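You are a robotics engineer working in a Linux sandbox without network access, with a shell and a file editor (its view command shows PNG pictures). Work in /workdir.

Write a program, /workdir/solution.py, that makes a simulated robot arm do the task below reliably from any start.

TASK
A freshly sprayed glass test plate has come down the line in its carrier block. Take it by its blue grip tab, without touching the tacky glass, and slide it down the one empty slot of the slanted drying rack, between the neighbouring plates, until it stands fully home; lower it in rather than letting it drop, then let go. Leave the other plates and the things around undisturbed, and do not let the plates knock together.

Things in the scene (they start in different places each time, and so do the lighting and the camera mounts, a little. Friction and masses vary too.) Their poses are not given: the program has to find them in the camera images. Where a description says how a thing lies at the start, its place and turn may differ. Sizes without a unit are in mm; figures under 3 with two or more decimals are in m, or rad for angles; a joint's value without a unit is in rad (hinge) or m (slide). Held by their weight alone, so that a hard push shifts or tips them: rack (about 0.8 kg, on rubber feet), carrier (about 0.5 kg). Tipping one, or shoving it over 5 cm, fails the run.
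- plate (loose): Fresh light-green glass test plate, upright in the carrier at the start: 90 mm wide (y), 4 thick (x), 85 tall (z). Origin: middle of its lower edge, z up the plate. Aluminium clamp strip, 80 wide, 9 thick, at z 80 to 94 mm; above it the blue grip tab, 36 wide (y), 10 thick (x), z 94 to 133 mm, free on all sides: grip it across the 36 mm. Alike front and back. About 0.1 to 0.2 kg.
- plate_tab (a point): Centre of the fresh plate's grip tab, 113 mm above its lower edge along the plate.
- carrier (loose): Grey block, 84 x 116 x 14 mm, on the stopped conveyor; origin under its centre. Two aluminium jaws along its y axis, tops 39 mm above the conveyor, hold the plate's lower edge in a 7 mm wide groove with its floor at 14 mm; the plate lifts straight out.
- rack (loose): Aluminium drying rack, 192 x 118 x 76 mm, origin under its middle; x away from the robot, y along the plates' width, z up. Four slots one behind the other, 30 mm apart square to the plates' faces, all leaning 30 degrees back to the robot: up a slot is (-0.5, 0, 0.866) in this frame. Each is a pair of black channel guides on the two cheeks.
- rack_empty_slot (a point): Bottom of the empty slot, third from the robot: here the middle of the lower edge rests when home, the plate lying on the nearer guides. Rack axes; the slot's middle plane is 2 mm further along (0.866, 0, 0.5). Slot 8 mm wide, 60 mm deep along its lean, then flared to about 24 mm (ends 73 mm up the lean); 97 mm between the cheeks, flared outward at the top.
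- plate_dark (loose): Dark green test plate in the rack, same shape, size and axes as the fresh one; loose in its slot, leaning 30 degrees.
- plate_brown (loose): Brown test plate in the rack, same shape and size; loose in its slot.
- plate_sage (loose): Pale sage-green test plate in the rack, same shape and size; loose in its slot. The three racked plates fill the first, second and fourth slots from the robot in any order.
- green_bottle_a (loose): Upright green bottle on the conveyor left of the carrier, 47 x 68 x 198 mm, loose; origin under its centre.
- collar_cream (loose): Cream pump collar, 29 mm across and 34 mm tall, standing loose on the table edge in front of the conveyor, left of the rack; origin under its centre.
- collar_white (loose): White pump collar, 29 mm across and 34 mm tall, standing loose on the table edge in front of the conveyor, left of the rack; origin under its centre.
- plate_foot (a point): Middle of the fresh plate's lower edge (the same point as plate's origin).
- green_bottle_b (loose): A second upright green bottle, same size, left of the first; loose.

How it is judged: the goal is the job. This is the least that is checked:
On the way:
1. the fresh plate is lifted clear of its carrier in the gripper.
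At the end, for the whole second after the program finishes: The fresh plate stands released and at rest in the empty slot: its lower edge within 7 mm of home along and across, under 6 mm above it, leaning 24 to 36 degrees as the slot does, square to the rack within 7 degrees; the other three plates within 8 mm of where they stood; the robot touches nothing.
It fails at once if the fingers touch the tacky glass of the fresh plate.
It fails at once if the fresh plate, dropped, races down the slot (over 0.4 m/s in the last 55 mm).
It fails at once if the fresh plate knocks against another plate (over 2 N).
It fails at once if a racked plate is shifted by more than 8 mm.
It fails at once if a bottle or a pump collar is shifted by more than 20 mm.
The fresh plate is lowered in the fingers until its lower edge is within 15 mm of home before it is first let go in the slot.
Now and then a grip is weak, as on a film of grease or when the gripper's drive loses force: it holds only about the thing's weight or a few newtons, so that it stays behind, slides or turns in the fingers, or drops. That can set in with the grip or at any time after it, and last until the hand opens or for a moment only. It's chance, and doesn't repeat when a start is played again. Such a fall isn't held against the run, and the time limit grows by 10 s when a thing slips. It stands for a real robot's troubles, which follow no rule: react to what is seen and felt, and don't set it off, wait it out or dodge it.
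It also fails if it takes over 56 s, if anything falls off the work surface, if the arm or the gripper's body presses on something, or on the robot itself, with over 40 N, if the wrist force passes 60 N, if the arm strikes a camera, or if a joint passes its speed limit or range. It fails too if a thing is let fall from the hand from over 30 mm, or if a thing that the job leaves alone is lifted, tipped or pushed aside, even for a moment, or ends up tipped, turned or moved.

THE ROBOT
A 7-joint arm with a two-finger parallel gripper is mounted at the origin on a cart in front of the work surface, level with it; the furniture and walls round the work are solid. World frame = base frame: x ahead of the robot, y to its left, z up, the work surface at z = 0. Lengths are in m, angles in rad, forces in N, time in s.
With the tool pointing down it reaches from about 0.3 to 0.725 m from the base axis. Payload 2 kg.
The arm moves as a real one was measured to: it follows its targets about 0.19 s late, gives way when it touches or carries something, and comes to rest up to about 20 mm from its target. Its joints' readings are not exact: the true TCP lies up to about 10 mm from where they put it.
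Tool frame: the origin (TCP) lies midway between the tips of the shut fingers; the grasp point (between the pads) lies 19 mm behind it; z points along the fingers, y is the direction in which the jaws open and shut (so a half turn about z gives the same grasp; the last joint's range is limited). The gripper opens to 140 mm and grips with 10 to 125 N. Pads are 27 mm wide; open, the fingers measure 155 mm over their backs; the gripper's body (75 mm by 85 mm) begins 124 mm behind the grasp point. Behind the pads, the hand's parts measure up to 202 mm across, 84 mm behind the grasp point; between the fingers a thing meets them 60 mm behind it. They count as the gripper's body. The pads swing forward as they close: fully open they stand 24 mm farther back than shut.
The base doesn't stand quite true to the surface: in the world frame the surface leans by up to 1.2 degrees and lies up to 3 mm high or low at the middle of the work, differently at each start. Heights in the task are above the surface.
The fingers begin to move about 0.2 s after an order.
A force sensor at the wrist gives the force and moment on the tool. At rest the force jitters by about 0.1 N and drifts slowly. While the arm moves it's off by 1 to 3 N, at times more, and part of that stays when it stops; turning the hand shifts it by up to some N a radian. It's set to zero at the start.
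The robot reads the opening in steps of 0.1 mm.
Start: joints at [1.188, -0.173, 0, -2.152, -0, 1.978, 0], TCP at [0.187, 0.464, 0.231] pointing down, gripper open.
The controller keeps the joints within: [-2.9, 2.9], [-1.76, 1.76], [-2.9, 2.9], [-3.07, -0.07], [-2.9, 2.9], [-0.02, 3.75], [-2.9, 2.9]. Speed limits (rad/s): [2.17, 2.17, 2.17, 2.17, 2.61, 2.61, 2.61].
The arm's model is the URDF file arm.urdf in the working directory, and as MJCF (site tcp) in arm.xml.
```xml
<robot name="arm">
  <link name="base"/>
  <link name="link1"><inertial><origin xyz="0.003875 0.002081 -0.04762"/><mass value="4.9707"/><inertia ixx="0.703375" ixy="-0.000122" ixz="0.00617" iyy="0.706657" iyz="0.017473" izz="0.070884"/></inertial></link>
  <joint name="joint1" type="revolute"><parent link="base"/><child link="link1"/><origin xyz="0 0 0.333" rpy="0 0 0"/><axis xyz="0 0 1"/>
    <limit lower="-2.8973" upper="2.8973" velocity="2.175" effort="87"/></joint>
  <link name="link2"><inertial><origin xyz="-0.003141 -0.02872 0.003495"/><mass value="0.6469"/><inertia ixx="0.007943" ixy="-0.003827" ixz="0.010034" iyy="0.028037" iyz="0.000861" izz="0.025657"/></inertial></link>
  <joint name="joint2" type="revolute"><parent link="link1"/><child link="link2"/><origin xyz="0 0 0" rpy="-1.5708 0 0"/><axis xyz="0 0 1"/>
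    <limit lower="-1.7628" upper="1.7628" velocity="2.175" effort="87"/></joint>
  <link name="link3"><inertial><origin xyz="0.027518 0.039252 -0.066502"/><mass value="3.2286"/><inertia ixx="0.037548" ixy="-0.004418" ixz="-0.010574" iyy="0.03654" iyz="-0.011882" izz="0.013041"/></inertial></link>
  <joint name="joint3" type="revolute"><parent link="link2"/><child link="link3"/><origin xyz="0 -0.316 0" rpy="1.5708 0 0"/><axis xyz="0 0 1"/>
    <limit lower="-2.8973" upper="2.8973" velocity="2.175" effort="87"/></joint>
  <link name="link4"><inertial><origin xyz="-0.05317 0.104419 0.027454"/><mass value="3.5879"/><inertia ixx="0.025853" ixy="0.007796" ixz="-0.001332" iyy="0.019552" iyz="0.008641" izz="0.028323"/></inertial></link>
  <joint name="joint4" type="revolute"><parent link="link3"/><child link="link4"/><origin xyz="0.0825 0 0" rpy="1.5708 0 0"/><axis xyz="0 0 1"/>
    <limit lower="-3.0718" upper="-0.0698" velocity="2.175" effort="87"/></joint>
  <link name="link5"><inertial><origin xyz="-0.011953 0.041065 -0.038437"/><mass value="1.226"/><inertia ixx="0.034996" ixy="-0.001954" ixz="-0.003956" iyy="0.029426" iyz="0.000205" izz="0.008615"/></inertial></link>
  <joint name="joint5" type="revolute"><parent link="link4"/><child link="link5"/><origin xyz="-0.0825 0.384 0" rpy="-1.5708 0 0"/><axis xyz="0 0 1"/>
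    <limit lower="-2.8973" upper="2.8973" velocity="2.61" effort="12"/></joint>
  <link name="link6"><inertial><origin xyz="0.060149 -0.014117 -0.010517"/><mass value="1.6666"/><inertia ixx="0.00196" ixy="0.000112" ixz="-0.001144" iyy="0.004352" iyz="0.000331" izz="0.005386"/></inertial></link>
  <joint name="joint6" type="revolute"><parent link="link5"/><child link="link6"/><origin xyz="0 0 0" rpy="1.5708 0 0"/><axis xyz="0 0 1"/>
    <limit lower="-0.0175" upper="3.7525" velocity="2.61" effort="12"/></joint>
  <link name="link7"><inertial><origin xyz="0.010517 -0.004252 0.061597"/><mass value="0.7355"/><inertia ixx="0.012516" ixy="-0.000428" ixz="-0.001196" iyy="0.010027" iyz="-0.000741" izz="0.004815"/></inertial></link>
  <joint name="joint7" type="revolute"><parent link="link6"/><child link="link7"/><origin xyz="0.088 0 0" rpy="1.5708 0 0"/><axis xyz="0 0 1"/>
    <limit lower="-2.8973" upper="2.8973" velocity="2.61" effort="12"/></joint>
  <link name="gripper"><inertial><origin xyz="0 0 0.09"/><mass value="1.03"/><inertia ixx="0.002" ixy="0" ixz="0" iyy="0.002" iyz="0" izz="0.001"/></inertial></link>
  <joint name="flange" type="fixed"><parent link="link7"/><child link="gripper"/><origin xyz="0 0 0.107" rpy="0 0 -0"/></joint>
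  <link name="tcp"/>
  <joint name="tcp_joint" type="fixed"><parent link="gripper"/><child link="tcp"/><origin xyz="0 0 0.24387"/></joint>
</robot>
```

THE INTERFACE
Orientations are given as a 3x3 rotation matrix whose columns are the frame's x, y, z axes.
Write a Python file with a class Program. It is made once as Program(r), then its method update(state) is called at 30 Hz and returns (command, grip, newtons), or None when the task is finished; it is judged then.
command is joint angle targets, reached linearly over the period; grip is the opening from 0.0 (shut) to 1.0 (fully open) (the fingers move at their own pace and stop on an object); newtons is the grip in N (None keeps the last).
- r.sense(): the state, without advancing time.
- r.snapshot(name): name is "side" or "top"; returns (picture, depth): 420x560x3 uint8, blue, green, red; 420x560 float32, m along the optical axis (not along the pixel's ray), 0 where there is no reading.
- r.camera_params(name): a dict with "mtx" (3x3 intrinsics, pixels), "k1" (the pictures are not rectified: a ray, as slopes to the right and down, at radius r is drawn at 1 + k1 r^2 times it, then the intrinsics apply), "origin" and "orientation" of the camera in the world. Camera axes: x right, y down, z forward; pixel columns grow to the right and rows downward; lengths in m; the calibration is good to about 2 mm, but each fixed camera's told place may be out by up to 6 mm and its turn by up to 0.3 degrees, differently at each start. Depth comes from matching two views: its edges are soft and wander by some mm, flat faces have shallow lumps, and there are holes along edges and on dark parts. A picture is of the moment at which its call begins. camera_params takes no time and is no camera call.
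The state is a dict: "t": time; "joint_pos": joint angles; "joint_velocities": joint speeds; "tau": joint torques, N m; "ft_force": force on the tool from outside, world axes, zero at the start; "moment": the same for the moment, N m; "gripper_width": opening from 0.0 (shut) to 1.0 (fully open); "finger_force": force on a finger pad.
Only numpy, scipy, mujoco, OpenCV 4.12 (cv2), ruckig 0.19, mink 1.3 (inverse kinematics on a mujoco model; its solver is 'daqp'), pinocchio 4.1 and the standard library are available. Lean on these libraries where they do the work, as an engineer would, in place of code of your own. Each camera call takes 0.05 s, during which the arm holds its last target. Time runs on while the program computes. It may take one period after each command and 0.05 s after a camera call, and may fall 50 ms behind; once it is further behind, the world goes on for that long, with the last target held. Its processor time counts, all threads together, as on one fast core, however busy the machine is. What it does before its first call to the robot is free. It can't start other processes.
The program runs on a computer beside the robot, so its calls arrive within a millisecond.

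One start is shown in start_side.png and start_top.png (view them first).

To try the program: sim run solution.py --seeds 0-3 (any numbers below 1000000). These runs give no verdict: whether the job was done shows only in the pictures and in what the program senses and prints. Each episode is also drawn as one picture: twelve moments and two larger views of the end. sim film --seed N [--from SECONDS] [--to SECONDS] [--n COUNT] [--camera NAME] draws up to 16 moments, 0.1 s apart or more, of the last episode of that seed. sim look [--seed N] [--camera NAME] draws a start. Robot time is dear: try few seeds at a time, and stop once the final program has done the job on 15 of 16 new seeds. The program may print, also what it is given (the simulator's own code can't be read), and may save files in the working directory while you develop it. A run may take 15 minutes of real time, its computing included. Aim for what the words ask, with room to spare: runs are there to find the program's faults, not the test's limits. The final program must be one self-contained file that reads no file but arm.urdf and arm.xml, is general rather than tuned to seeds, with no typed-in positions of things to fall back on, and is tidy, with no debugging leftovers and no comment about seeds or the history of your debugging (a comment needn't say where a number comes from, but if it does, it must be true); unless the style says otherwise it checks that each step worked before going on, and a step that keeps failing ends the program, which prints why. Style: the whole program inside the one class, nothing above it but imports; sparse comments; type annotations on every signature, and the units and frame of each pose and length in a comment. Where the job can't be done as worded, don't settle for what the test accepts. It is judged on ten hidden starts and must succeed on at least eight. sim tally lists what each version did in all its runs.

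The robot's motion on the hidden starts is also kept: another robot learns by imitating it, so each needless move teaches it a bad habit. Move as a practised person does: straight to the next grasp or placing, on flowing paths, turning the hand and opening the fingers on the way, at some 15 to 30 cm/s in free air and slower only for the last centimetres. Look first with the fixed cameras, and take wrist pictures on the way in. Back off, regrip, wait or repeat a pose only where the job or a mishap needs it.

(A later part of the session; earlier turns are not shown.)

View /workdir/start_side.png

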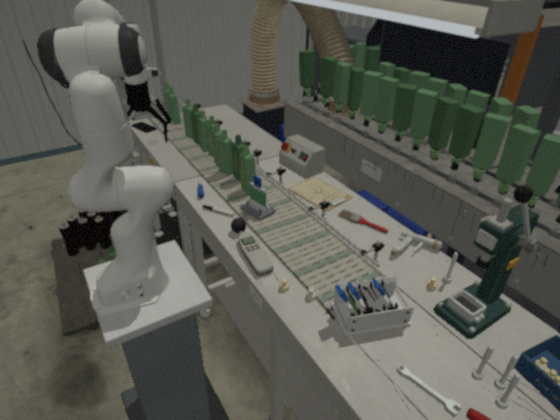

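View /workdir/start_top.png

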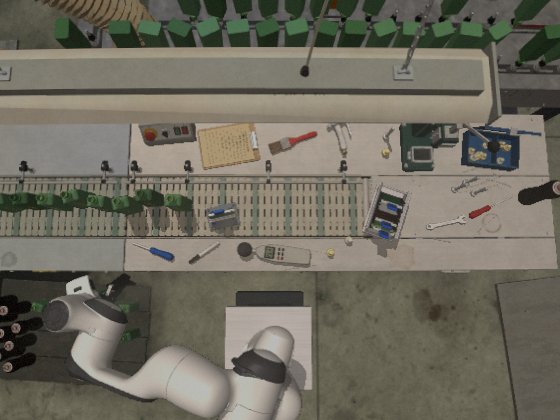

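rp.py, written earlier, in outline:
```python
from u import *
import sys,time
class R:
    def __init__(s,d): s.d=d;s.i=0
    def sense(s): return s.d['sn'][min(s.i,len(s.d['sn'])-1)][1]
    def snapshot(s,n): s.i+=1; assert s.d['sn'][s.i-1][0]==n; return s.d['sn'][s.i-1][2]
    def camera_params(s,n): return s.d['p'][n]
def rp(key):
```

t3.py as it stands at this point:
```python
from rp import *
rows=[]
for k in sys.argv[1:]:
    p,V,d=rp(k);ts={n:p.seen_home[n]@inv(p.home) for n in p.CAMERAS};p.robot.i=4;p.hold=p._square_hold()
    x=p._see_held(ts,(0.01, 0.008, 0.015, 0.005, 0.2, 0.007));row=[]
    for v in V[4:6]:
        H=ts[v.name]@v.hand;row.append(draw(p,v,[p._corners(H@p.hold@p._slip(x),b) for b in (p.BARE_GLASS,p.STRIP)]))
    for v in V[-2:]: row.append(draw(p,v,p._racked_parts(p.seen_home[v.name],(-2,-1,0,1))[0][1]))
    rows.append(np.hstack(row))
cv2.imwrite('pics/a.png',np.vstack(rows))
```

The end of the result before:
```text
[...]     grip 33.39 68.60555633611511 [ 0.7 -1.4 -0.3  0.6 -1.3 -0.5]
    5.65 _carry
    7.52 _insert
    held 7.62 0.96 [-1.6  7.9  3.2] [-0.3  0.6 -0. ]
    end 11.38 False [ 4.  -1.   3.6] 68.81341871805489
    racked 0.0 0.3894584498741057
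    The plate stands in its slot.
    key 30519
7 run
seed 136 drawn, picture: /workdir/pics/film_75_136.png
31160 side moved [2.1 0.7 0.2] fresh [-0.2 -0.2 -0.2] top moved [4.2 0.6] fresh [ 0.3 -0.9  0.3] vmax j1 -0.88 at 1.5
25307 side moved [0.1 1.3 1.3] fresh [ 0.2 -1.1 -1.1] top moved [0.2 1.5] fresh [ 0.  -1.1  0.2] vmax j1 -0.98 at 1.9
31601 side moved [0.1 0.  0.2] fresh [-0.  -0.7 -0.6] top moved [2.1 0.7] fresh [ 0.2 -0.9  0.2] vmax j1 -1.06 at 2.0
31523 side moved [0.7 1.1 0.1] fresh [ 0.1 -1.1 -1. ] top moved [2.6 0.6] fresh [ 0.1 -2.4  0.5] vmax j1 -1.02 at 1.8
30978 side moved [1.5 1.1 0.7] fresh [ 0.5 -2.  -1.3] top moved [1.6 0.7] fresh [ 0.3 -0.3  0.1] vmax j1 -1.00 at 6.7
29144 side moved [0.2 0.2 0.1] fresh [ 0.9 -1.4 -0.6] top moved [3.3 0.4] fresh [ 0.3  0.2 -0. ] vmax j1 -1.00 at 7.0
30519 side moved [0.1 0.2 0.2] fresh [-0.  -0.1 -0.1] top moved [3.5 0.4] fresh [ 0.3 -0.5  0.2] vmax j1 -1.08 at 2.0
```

```bash
cd /workdir; python - <<'E'
from rp import *
np.set_printoptions(precision=1)
L=pickle.load(open('data/r25307.pkl','rb'))['log']
for a,b in ((4.6,5.4),(7.8,8.6)): print(np.array([l[0]['finger_force'] for l in L if a<l[0]['t']<b]))
rows=[]
for k in ('29443','31160','30519'):
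    p,V,d=rp(k);rows.append(np.hstack([draw(p,v,p._racked_parts(p.seen_home[v.name])[0][1]) for v in (V[0],V[-2],V[1],V[-1])]))
cv2.imwrite('pics/a.png',np.vstack(rows))
E
sed -n '395,$p' solution.py
```

View /workdir/pics/a.png

```text
[ 0.   0.2 34.6 68.5 68.5 68.5 68.5 68.5 68.5 37.3 14.6 10.6  9.7  9.5  9.4  9.4  9.4  9.4  9.4  9.4  9.4  9.4  9.3]
[ 0.2 36.  68.6 68.8 68.7 68.7 69.7 69.  50.6 16.2  9.5  8.1  7.8  7.7 69.9 69.6 69.6 69.6 69.6 69.6 69.6 69.7 69.7]
cheeks -1.0
cheeks 0.0
cheeks -1.2
    def _brake(self, duration: float) -> float:
        """Replaces the running moves by an even stop within the duration (s), which it returns."""
        time = self.history[-1][0]
        here = self._reference(time)
        velocity = self._gap(here, self._reference(time + 0.01)) / 0.01
        self.origin, self.moves = here, [(time, duration, velocity * duration / 2, self.BRAKING)]
        self.goal = self._reference(time + duration)
        return duration

    def _wait(self, seconds: float, until: Callable[[], bool] = bool) -> Generator[None, None, bool]:
        """Lets the moves run; True if the condition cut the wait short."""
        end = self._now() + seconds
        while self.state["t"] < end:
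            yield
            if until():
                return True
        return False

    def _servo(self) -> np.ndarray:
        """Joint targets (rad) that make the arm follow the planned pose, DELAY late."""
        state = self.robot.sense()
        elapsed = state["t"] - self.history[-1][0]
        target, joints, jacobian = self._reference(state["t"]), self.joints.copy(), np.zeros((6, 7))
        joints[2] = self.SWIVEL * (self.start_bearing - np.arctan2(target[1, 3], target[0, 3]))
        for _ in range(3):
            gap = self._gap(self._tcp(joints), target)
            mujoco.mj_jacSite(self.model, self.data, jacobian[:3], jacobian[3:], 0)
            jacobian[:, 2] = 0
            joints = joints + jacobian.T @ np.linalg.solve(jacobian @ jacobian.T + 1e-4 * np.eye(6), gap)
            joints = np.clip(joints, *(self.model.jnt_range + (0.1, -0.1)).T)
        speeds = (joints - self.joints) / elapsed
        speeds /= max(1.0, abs(speeds).max() / 1.5)
        accelerations = np.clip((speeds - self.speeds) / elapsed, -3, 3)
        self.joints, self.speeds = self.joints + speeds * elapsed, speeds
        self.history = self.history[-9:] + [(state["t"], self.joints)]

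        times, planned = map(np.array, zip(*self.history))
        error = np.array([np.interp(state["t"] - self.DELAY, times, q) for q in planned.T]) - state["joint_pos"]
        self.trim = np.clip(self.trim + self.trim_rate * error * self.PERIOD, -0.05, 0.05)

        mujoco.mj_jacBody(self.model, self.data, jacobian[:3], jacobian[3:], self.model.body("gripper").id)
        torque = np.zeros(7)
        mujoco.mj_mulM(self.model, self.data, torque, accelerations)
        damper = self.JOINT_DAMPER + jacobian.T @ self.FLANGE_DAMPER @ jacobian
        torque += damper @ (speeds + accelerations * self.PERIOD / 2)
        torque += self.FRICTION * np.tanh((speeds + 0.3 * error) / 0.008) + self.SAG
        lead = np.linalg.solve(self.JOINT_SPRING + jacobian.T @ self.FLANGE_SPRING @ jacobian, torque)
        return self.joints + lead + self.trim + 0.2 * error

    # ---- geometry ----

    @staticmethod
    def _pose(position: Sequence[float] = (0, 0, 0), turn: Sequence[float] = (0, 0, 0)) -> np.ndarray:
        """Pose from a position (m) and a rotation vector (rad), both in the parent frame."""
        pose = np.eye(4)
        pose[:3, :3] = cv2.Rodrigues(np.array(turn, float))[0]
        pose[:3, 3] = position
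        return pose

    @staticmethod
    def _apply(pose: np.ndarray, points: Any) -> np.ndarray:
        """Points (m) taken from the pose's own frame to its parent frame."""
        return np.asarray(points) @ pose[:3, :3].T + pose[:3, 3]

    def _between(self, first: np.ndarray, second: np.ndarray) -> np.ndarray:
        """The pose midway between two, in their parent frame."""
        turn = Rotation.from_matrix([first[:3, :3], second[:3, :3]]).mean().as_rotvec()
        return self._pose((first[:3, 3] + second[:3, 3]) / 2, turn)

    def _corners(self, pose: np.ndarray, box: Sequence) -> np.ndarray:
        """The eight corners (m, parent frame) of a box given in the pose's frame."""
        high = (np.arange(8)[:, None] >> np.arange(3)) & 1
        return self._apply(pose, np.where(high, box[1], box[0]))

    # ---- vision ----

    def _camera(self, name: str) -> SimpleNamespace:
        """Calibration, with each pixel's ray (world axes, per m of depth)."""
        camera = SimpleNamespace(**self.robot.camera_params(name))
        drawn = (np.mgrid[:420, :560][::-1].transpose(1, 2, 0) - camera.mtx[:2, 2]) / np.diag(camera.mtx)[:2]
        slopes = drawn
        for _ in range(3):
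            slopes = drawn / (1 + camera.k1 * (slopes[..., :1] ** 2 + slopes[..., 1:] ** 2))
        camera.rays = slopes @ camera.orientation[:, :2].T + camera.orientation[:, 2]
        return camera

    def _look(self, name: str) -> SimpleNamespace:
        """A picture with its colour cues and the hand's pose (world) and opening (m) at that moment."""
        state = self.robot.sense()
        picture, depth = self.robot.snapshot(name)
        b, g, r = cv2.split(picture.astype(np.float32))
        return SimpleNamespace(
            name=name, camera=self.cameras[name], depth=depth,
            blue=np.maximum(b - (g + r) / 2, 0), green=g - 0.65 * r - 0.35 * b, grey=(b + g + r) / 3,
            hand=self._tcp(state["joint_pos"]), opening=state["gripper_width"] * self.STROKE)

    @staticmethod
    def _points(view: SimpleNamespace, where: Any) -> np.ndarray:
        """Depth readings at the chosen pixels as points (m, as seen)."""
        return view.camera.origin + view.camera.rays[where] * view.depth[where][..., None]

    @staticmethod
    def _project(view: SimpleNamespace, points: np.ndarray) -> np.ndarray:
        """Pixels (column, row) of points (m, as seen)."""
        camera = view.camera
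        local = (points - camera.origin) @ camera.orientation
        slopes = local[:, :2] / local[:, 2:]
        slopes *= 1 + camera.k1 * (slopes ** 2).sum(1, keepdims=True)
        return slopes * np.diag(camera.mtx)[:2] + camera.mtx[:2, 2]

    def _window(self, view: SimpleNamespace, solids: list, margin: int) -> tuple:
        """Picture slices round the solids (corner points, m, as seen), with a margin in pixels."""
        pixels = self._project(view, np.vstack(solids))
        size = np.array(view.depth.shape[::-1])
        low = np.clip(pixels.min(0).astype(int) - margin, 0, size - 1)
        high = np.clip(pixels.max(0).astype(int) + margin + 2, low + 1, size)
        return np.s_[low[1]:high[1], low[0]:high[0]]

    def _outline(self, view: SimpleNamespace, window: tuple, solids: list, hidden_by: Sequence = ()) -> np.ndarray:
        """Share of each pixel that convex solids (corner points, m, as seen) cover."""
        rows, columns = view.depth[window].shape
        fine = np.zeros((4 * rows, 4 * columns), np.uint8)
        for shade, group in ((255, solids), (0, hidden_by)):
            for solid in group:
                pixels = 4 * (self._project(view, solid) - (window[1].start, window[0].start)) + 1.5
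                cv2.fillConvexPoly(fine, cv2.convexHull(np.rint(16 * pixels).astype(np.int32)), shade, shift=4)
        cover = cv2.resize(fine, (columns, rows), interpolation=cv2.INTER_AREA)
        return cv2.GaussianBlur(cover.astype(np.float32) / 255, (0, 0), 0.8)

    @staticmethod
    def _mismatch(cue: np.ndarray, cover: np.ndarray, behind: Any = 0.0) -> np.ndarray:
        """What is left of a cue once an evenly coloured shape in front of a background explains it."""
        own = cue - (1 - cover) * behind
        strength = max((own * cover).sum() / ((cover ** 2).sum() + 1e-6), 10.0)
        return (own - strength * cover).ravel()

    @staticmethod
    def _fit(residual: Callable, start: np.ndarray, spread: np.ndarray, step: np.ndarray,
             rounds: int = 6) -> np.ndarray:
        """Robust Gauss-Newton with a zero-mean prior; the wide difference steps suit drawn outlines."""
        x = np.array(start, float)
        for _ in range(rounds):
            error = residual(x)
            slope = np.array([residual(x + d) - residual(x - d) for d in np.diag(step)]) / (2 * step[:, None])
            weighted = slope / np.sqrt(1 + error ** 2)
            x -= np.linalg.solve(weighted @ slope.T + np.diag(spread ** -2), weighted @ error + x / spread ** 2)
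        return x

    def _surface(self, view: SimpleNamespace) -> np.ndarray:
        """Pose (as seen) of a frame whose xy plane is the work surface within the arm's reach."""
        points = self._points(view, np.s_[::2, ::2]).reshape(-1, 3)
        reach = np.hypot(points[:, 0], points[:, 1])
        points = points[(abs(points[:, 2]) < 0.035) & (points[:, 0] > 0.3) & (reach < 0.85)]
        terms = np.c_[points[:, :2], np.ones(len(points))]
        inliers = np.ones(len(points), bool)
        for band in (0.015, 0.009, 0.007, 0.007, 0.007):
            plane = np.linalg.lstsq(terms[inliers], points[inliers, 2], rcond=None)[0]
            inliers = abs(terms @ plane - points[:, 2]) < band
        return self._pose((0, 0, plane[2]), (plane[1], -plane[0], 0))

    def _spot(self, view: SimpleNamespace) -> tuple:
        """Rough (x, y, yaw) of the fresh plate and of the empty slot's bottom: m, rad, surface frame."""
        points = self._apply(np.linalg.inv(self.surface[view.name]), self._points(view, np.s_[:]))
        height = points[..., 2]
        near = (np.hypot(points[..., 0], points[..., 1]) < 0.85) & (points[..., 0] > 0.2)
        blue = (view.blue > 0.4 * view.grey) & (view.blue > 15)
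        tabs = blue & near & (height > 0.07) & (height < 0.17)
        count, labels = cv2.connectedComponents(cv2.dilate(tabs.astype(np.uint8), np.ones((19, 19))))
        groups = sorted((points[tabs & (labels == i)][:, :2] for i in range(1, count)), key=len)
        if len(groups) < 2 or len(groups[-2]) < 6 or len(groups[-1]) < 80:
            raise RuntimeError("cannot find the blue tabs of the fresh plate and of the rack")
        centre = np.median(groups[-2], axis=0)
        ridge = (np.linalg.norm(points[..., :2] - centre, axis=-1) < 0.05) & (height > 0.065) & (height < 0.16)
        across = np.linalg.eigh(np.cov(points[ridge][:, :2].T))[1][:, 0]
        row = np.linalg.eigh(np.cov(groups[-1].T))[1][:, 1]
        middle = groups[-1].mean(0)
        row *= np.sign(row @ middle)
        to_slot = np.percentile((groups[-1] - middle) @ row, (2, 98)).mean() + self.SLOT_PITCH / 2
        slot = middle + row * (to_slot + 0.113 * np.sin(self.LEAN))
        return np.r_[centre, np.arctan(across[1] / across[0])], np.r_[slot, np.arctan2(row[1], row[0])]

    def _locate(self, views: dict, guess: np.ndarray, rest: np.ndarray, parts: Callable) -> dict:
        """Pose, as each camera sees it, of a thing that stands on the surface.

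        guess is (x, y, yaw) in the surface frame, rest the thing's pose in the frame so placed.
        """
        def pose(i: int, x: np.ndarray) -> np.ndarray:
            place = self._pose((*(guess[:2] + x[2 * i:2 * i + 2]), 0), (0, 0, guess[2] + x[4]))
            return self.surface[self.CAMERAS[i]] @ place @ rest

        def residual(x: np.ndarray) -> np.ndarray:
            return np.concatenate([
                self._mismatch(getattr(views[name], cue)[windows[i]],
                               self._outline(views[name], windows[i], solids, hidden_by)) / 6
                for i, name in enumerate(self.CAMERAS) for cue, solids, hidden_by in parts(pose(i, x))])

        start, windows = np.zeros(5), []
        for i, name in enumerate(self.CAMERAS):
            view, tabs = views[name], parts(pose(i, start))[0][1]
            shift, _ = self._search(view, view.blue, tabs, 14)
            ray = np.vstack(tabs).mean(0) - view.camera.origin
            start[2 * i:2 * i + 2] = (shift - ray * shift[2] / ray[2])[:2]
            windows.append(self._window(view, [s for part in parts(pose(i, start)) for s in part[1]], 4))
        x = self._fit(residual, start, np.r_[[0.03] * 4, 0.2], np.r_[[0.001] * 4, 0.02])
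        return {name: pose(i, x) for i, name in enumerate(self.CAMERAS)}

    def _search(self, view: SimpleNamespace, cue: np.ndarray, solids: list, reach: int,
                hidden_by: Sequence = (), around: Optional[list] = None) -> tuple:
        """Shift across the line of sight (m, world axes) that puts solids on the cue, and how well they match.

        It looks reach pixels each way and compares the picture round the solids, or round those given.
        """
        tight, wide = (self._window(view, around or solids, margin) for margin in (4, 4 + reach))
        outline = self._outline(view, tight, solids, hidden_by)
        if outline.std() < 0.01:
            return np.zeros(3), 0.0
        _, score, _, (column, row) = cv2.minMaxLoc(cv2.matchTemplate(cue[wide], outline, cv2.TM_CCOEFF_NORMED))
        camera = view.camera
        depth = (np.vstack(around or solids).mean(0) - camera.origin) @ camera.orientation[:, 2]
        return depth * (camera.rays[wide][row, column] - camera.rays[tight][0, 0]), score

    def _carried_parts(self, plate: np.ndarray, raised: float = 0.0) -> list:
        """(cue, solids, solids that hide them) of a plate (pose as seen) raised some m from the groove's floor."""
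        shown = ((*self.GLASS[0][:2], max(self.GROOVE_HIDES - raised, 0)), self.GLASS[1])
        return [("blue", [self._corners(plate, self.TAB)], []),
                ("green", [self._corners(plate, shown)], [self._corners(plate, b) for b in (self.STRIP, self.TAB)])]

    def _racked_parts(self, home: np.ndarray, slots: Sequence[int] = (-2, -1, 1)) -> list:
        """The same for racked plates; home is a plate's pose (as seen) in the empty slot, from which slots count."""
        pitch = self.SLOT_PITCH * np.array([np.cos(self.LEAN), 0, -np.sin(self.LEAN)])
        # Top-heavy, they tip over the nearer guides' upper ends until their feet meet the farther guides.
        tipped = self._pose((self.SLOT_PLAY, 0, 0), (0, -self.SLOT_PLAY / self.SLOT_DEPTH, 0))
        return [("blue", [self._corners(home @ self._pose(n * pitch) @ tipped, self.TAB) for n in slots], [])]

    def _square_to_cheeks(self, home: dict) -> dict:
        """Turns the slot's poses (as seen) about the row of tabs until they run with the rack's long edges."""
        view, band = self.scene["top"], np.arange(0.042, 0.070, 0.001)
        grid = np.stack(np.meshgrid(np.arange(-0.11, 0.035, 0.002), np.r_[band, -band], 0.06), -1).reshape(-1, 3)
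        level, tabs = self._pose(turn=(0, self.LEAN, 0)), np.array([-0.08, 0, 0])

        def turned(yaw: float) -> np.ndarray:
            return level @ self._pose(tabs, (0, 0, yaw)) @ self._pose(-tabs)

        def sharpness(yaw: float) -> float:
            pixels = self._project(view, self._apply(home["top"] @ turned(yaw), grid)).astype(np.float32)
            strips = cv2.remap(view.grey, pixels.reshape(2 * len(band), -1, 2), None, cv2.INTER_CUBIC)
            return (np.diff(strips.mean(1).reshape(2, -1)) ** 2).sum()

        best = max(np.radians(np.arange(-4, 4, 0.2)), key=sharpness)
        return {name: pose @ turned(best) @ level.T for name, pose in home.items()}

    def _fingers(self, hand: np.ndarray, opening: float, length: float = 0.065) -> list:
        """Corner points (m, the pose's parent frame) of the last length m of both fingers."""
        # The pads swing back as they open, and their outline ends a little short of where they touch.
        tip = -0.024 * (opening / self.STROKE) ** 2.4 - 0.005
        return [self._corners(hand, ((-0.0135, side * opening / 2, tip - length),
                                     (0.0135, side * (opening / 2 + 0.0075), tip))) for side in (-1, 1)]

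    def _see_fingers(self) -> Optional[np.ndarray]:
        """Shift (m, world axes) of the fingers in the side camera from where they are expected."""
        view = self._look("side")
        hand = self.to_side @ view.hand
        fingers, tips = self._fingers(hand, view.opening), self._fingers(hand, view.opening, 0.025)
        black = np.percentile(view.grey[self._window(view, fingers, 8)], 5)
        contrast = np.maximum(0.6 * (self.scene["side"].grey - black), 25)
        dark = np.clip(1.15 - (view.grey - black) / contrast, 0, 1).astype(np.float32)
        shift, score = self._search(view, dark, fingers, 9, around=tips)
        if score < 0.6:
            return None
        camera = view.camera
        sight = hand[:3, 3] - camera.origin
        window = self._window(view, [tip + shift for tip in tips], 3)
        across = np.linalg.svd(sight[None])[2][1:]

        def residual(x: np.ndarray) -> np.ndarray:
            cover = self._outline(view, window, [f + shift + x @ across for f in fingers])
            return (cover - dark[window]).ravel() / 0.15

        shift = shift + self._fit(residual, np.zeros(2), np.full(2, 0.01), np.full(2, 0.001), 4) @ across
        window = self._window(view, [f + shift for f in fingers], 0)
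        beyond = view.depth[window] - np.minimum(*(self._depth_of(view, window, f + shift) for f in fingers))
        beyond = beyond[(abs(beyond) < 0.025) & (cv2.erode(dark[window], np.ones((3, 3))) > 0.8)]
        if len(beyond):
            # Depth puts the fingers about 4 mm too near, judged by which pad meets the tab first.
            farther = (np.median(beyond) + 0.004) * len(beyond) / (len(beyond) + 20)
            shift += farther * sight / (sight @ camera.orientation[:, 2])
        return shift

    @staticmethod
    def _depth_of(view: SimpleNamespace, window: tuple, solid: np.ndarray) -> np.ndarray:
        """Depth (m) at which each pixel's ray meets a box (corner points, as seen); inf where it misses."""
        to_unit = np.linalg.inv(solid[[1, 2, 4]] - solid[0])
        start, rays = (view.camera.origin - solid[0]) @ to_unit, view.camera.rays[window] @ to_unit
        faces = np.array([-start / rays, (1 - start) / rays])
        enter, leave = faces.min(0).max(-1), faces.max(0).min(-1)
        return np.where(enter < leave, enter, np.inf)

    def _see_held(self, to_seen: dict, spread: Sequence[float]) -> Optional[np.ndarray]:
        """Shift (m) and turn about the grip (rad) of the held plate from where it is expected, in its own axes.

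        to_seen takes world poses to those seen by each camera used; spread is the likely size of each result.
        """
        views = [self._look(name) for name in to_seen]
        hands = [to_seen[view.name] @ view.hand for view in views]
        fingers = [self._fingers(hand, view.opening) for hand, view in zip(hands, views)]

        def solids(i: int, x: np.ndarray) -> tuple:
            plate = hands[i] @ self.hold @ self._slip(x)
            return [self._corners(plate, self.BARE_GLASS)], fingers[i] + [self._corners(plate, self.STRIP)]

        best, start = 0.55, None
        fresh = np.maximum(views[0].green - self.scene[views[0].name].green, 0)
        for pitch in np.radians((0, -10, 10, -20, 20, -30, 30)):
            x = np.r_[0, 0, 0, 0, pitch, 0]
            glass, hidden_by = solids(0, x)
            shift, score = self._search(views[0], fresh, glass, 12, hidden_by)
            if score > best:
                best, start = score, np.r_[shift @ (hands[0] @ self.hold)[:3, :3], x[3:]]
        if start is None:
            return None
        # The fingers fix the plate along its width, which settles its place on the line of sight.
        sight = self._apply(np.linalg.inv(hands[0] @ self.hold), views[0].camera.origin)
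        if len(views) == 1:
            start[:3] -= sight * start[1] / sight[1]
        windows = [self._window(view, solids(i, start)[0], 6) for i, view in enumerate(views)]

        def residual(x: np.ndarray) -> np.ndarray:
            return np.concatenate([
                self._mismatch(view.green[window], self._outline(view, window, *solids(i, x)),
                               self.scene[view.name].green[window]) / 8
                for i, (view, window) in enumerate(zip(views, windows))])

        x = self._fit(residual, start, np.array(spread), np.r_[[0.001] * 3, [0.015] * 3], 5)
        return x

    def _see_standing(self) -> Optional[np.ndarray]:
        """Pose (world) of the plate on the groove's floor, where it may lean; None if it is not there."""
        view = self._look("side")
        fingers = self._fingers(self.to_side @ view.hand, view.opening)
        window = self._window(view, [self._corners(self.to_side @ self.groove, b) for b in (self.GLASS, self.TAB)], 7)
        behind = {"blue": 0.0, "green": self.scene["side"].green[window]}

        def pose(x: np.ndarray) -> np.ndarray:
            middle = np.array([0, 0, self.GROOVE_DEPTH / 2])
            return self.groove @ self._pose(middle + x[:3], (0, x[3], 0)) @ self._pose(-middle)

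        def covers(x: np.ndarray) -> dict:
            return {cue: self._outline(view, window, solids, hidden_by + fingers)
                    for cue, solids, hidden_by in self._carried_parts(self.to_side @ pose(x), x[2])}

        def residual(x: np.ndarray) -> np.ndarray:
            return np.concatenate([self._mismatch(getattr(view, cue)[window], cover, behind[cue]) / 6
                                   for cue, cover in covers(x).items()])

        starts = [np.array([0, 0, raised, lean])
                  for raised in (0, self.GROOVE_DEPTH) for lean in np.linspace(-0.1, 0.1, 5)]
        start = min(starts, key=lambda x: (residual(x) ** 2).sum())
        x = self._fit(residual, start, np.array([0.001, 0.002, 0.0001, 0.1]), np.array([0.001, 0.001, 0.001, 0.015]))
        cover = covers(x)["green"]
        greenness = ((view.green[window] - behind["green"]) * cover).sum() / ((cover ** 2).sum() + 1e-6)
        return pose(x) if start[2] == 0 and greenness > 10 and abs(x[0]) < 0.008 and abs(x[3]) < 0.2 else None

    def _see_racked(self) -> Optional[float]:
        """How far (m) up the slot from home the released plate stands; None if it is not in the slot."""
        heights = np.r_[np.arange(-0.004, 0.03, 0.002), 0.15]  # the last stands for an empty slot
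        errors = np.zeros(len(heights))
        for name, home in self.seen_home.items():
            view = self._look(name)
            fingers = self._fingers(home @ np.linalg.inv(self.home) @ view.hand, view.opening)
            fresh, *others = self._racked_parts(home, (0, -1, 1))[0][1]
            window = self._window(view, others, 6)
            for i, height in enumerate(heights):
                cover = self._outline(view, window, others + [fresh + height * home[:3, 2]], fingers)
                errors[i] += (self._mismatch(view.blue[window], cover) ** 2).sum()
        return heights[errors.argmin()] if errors.min() < 0.8 * errors[-1] else None
```

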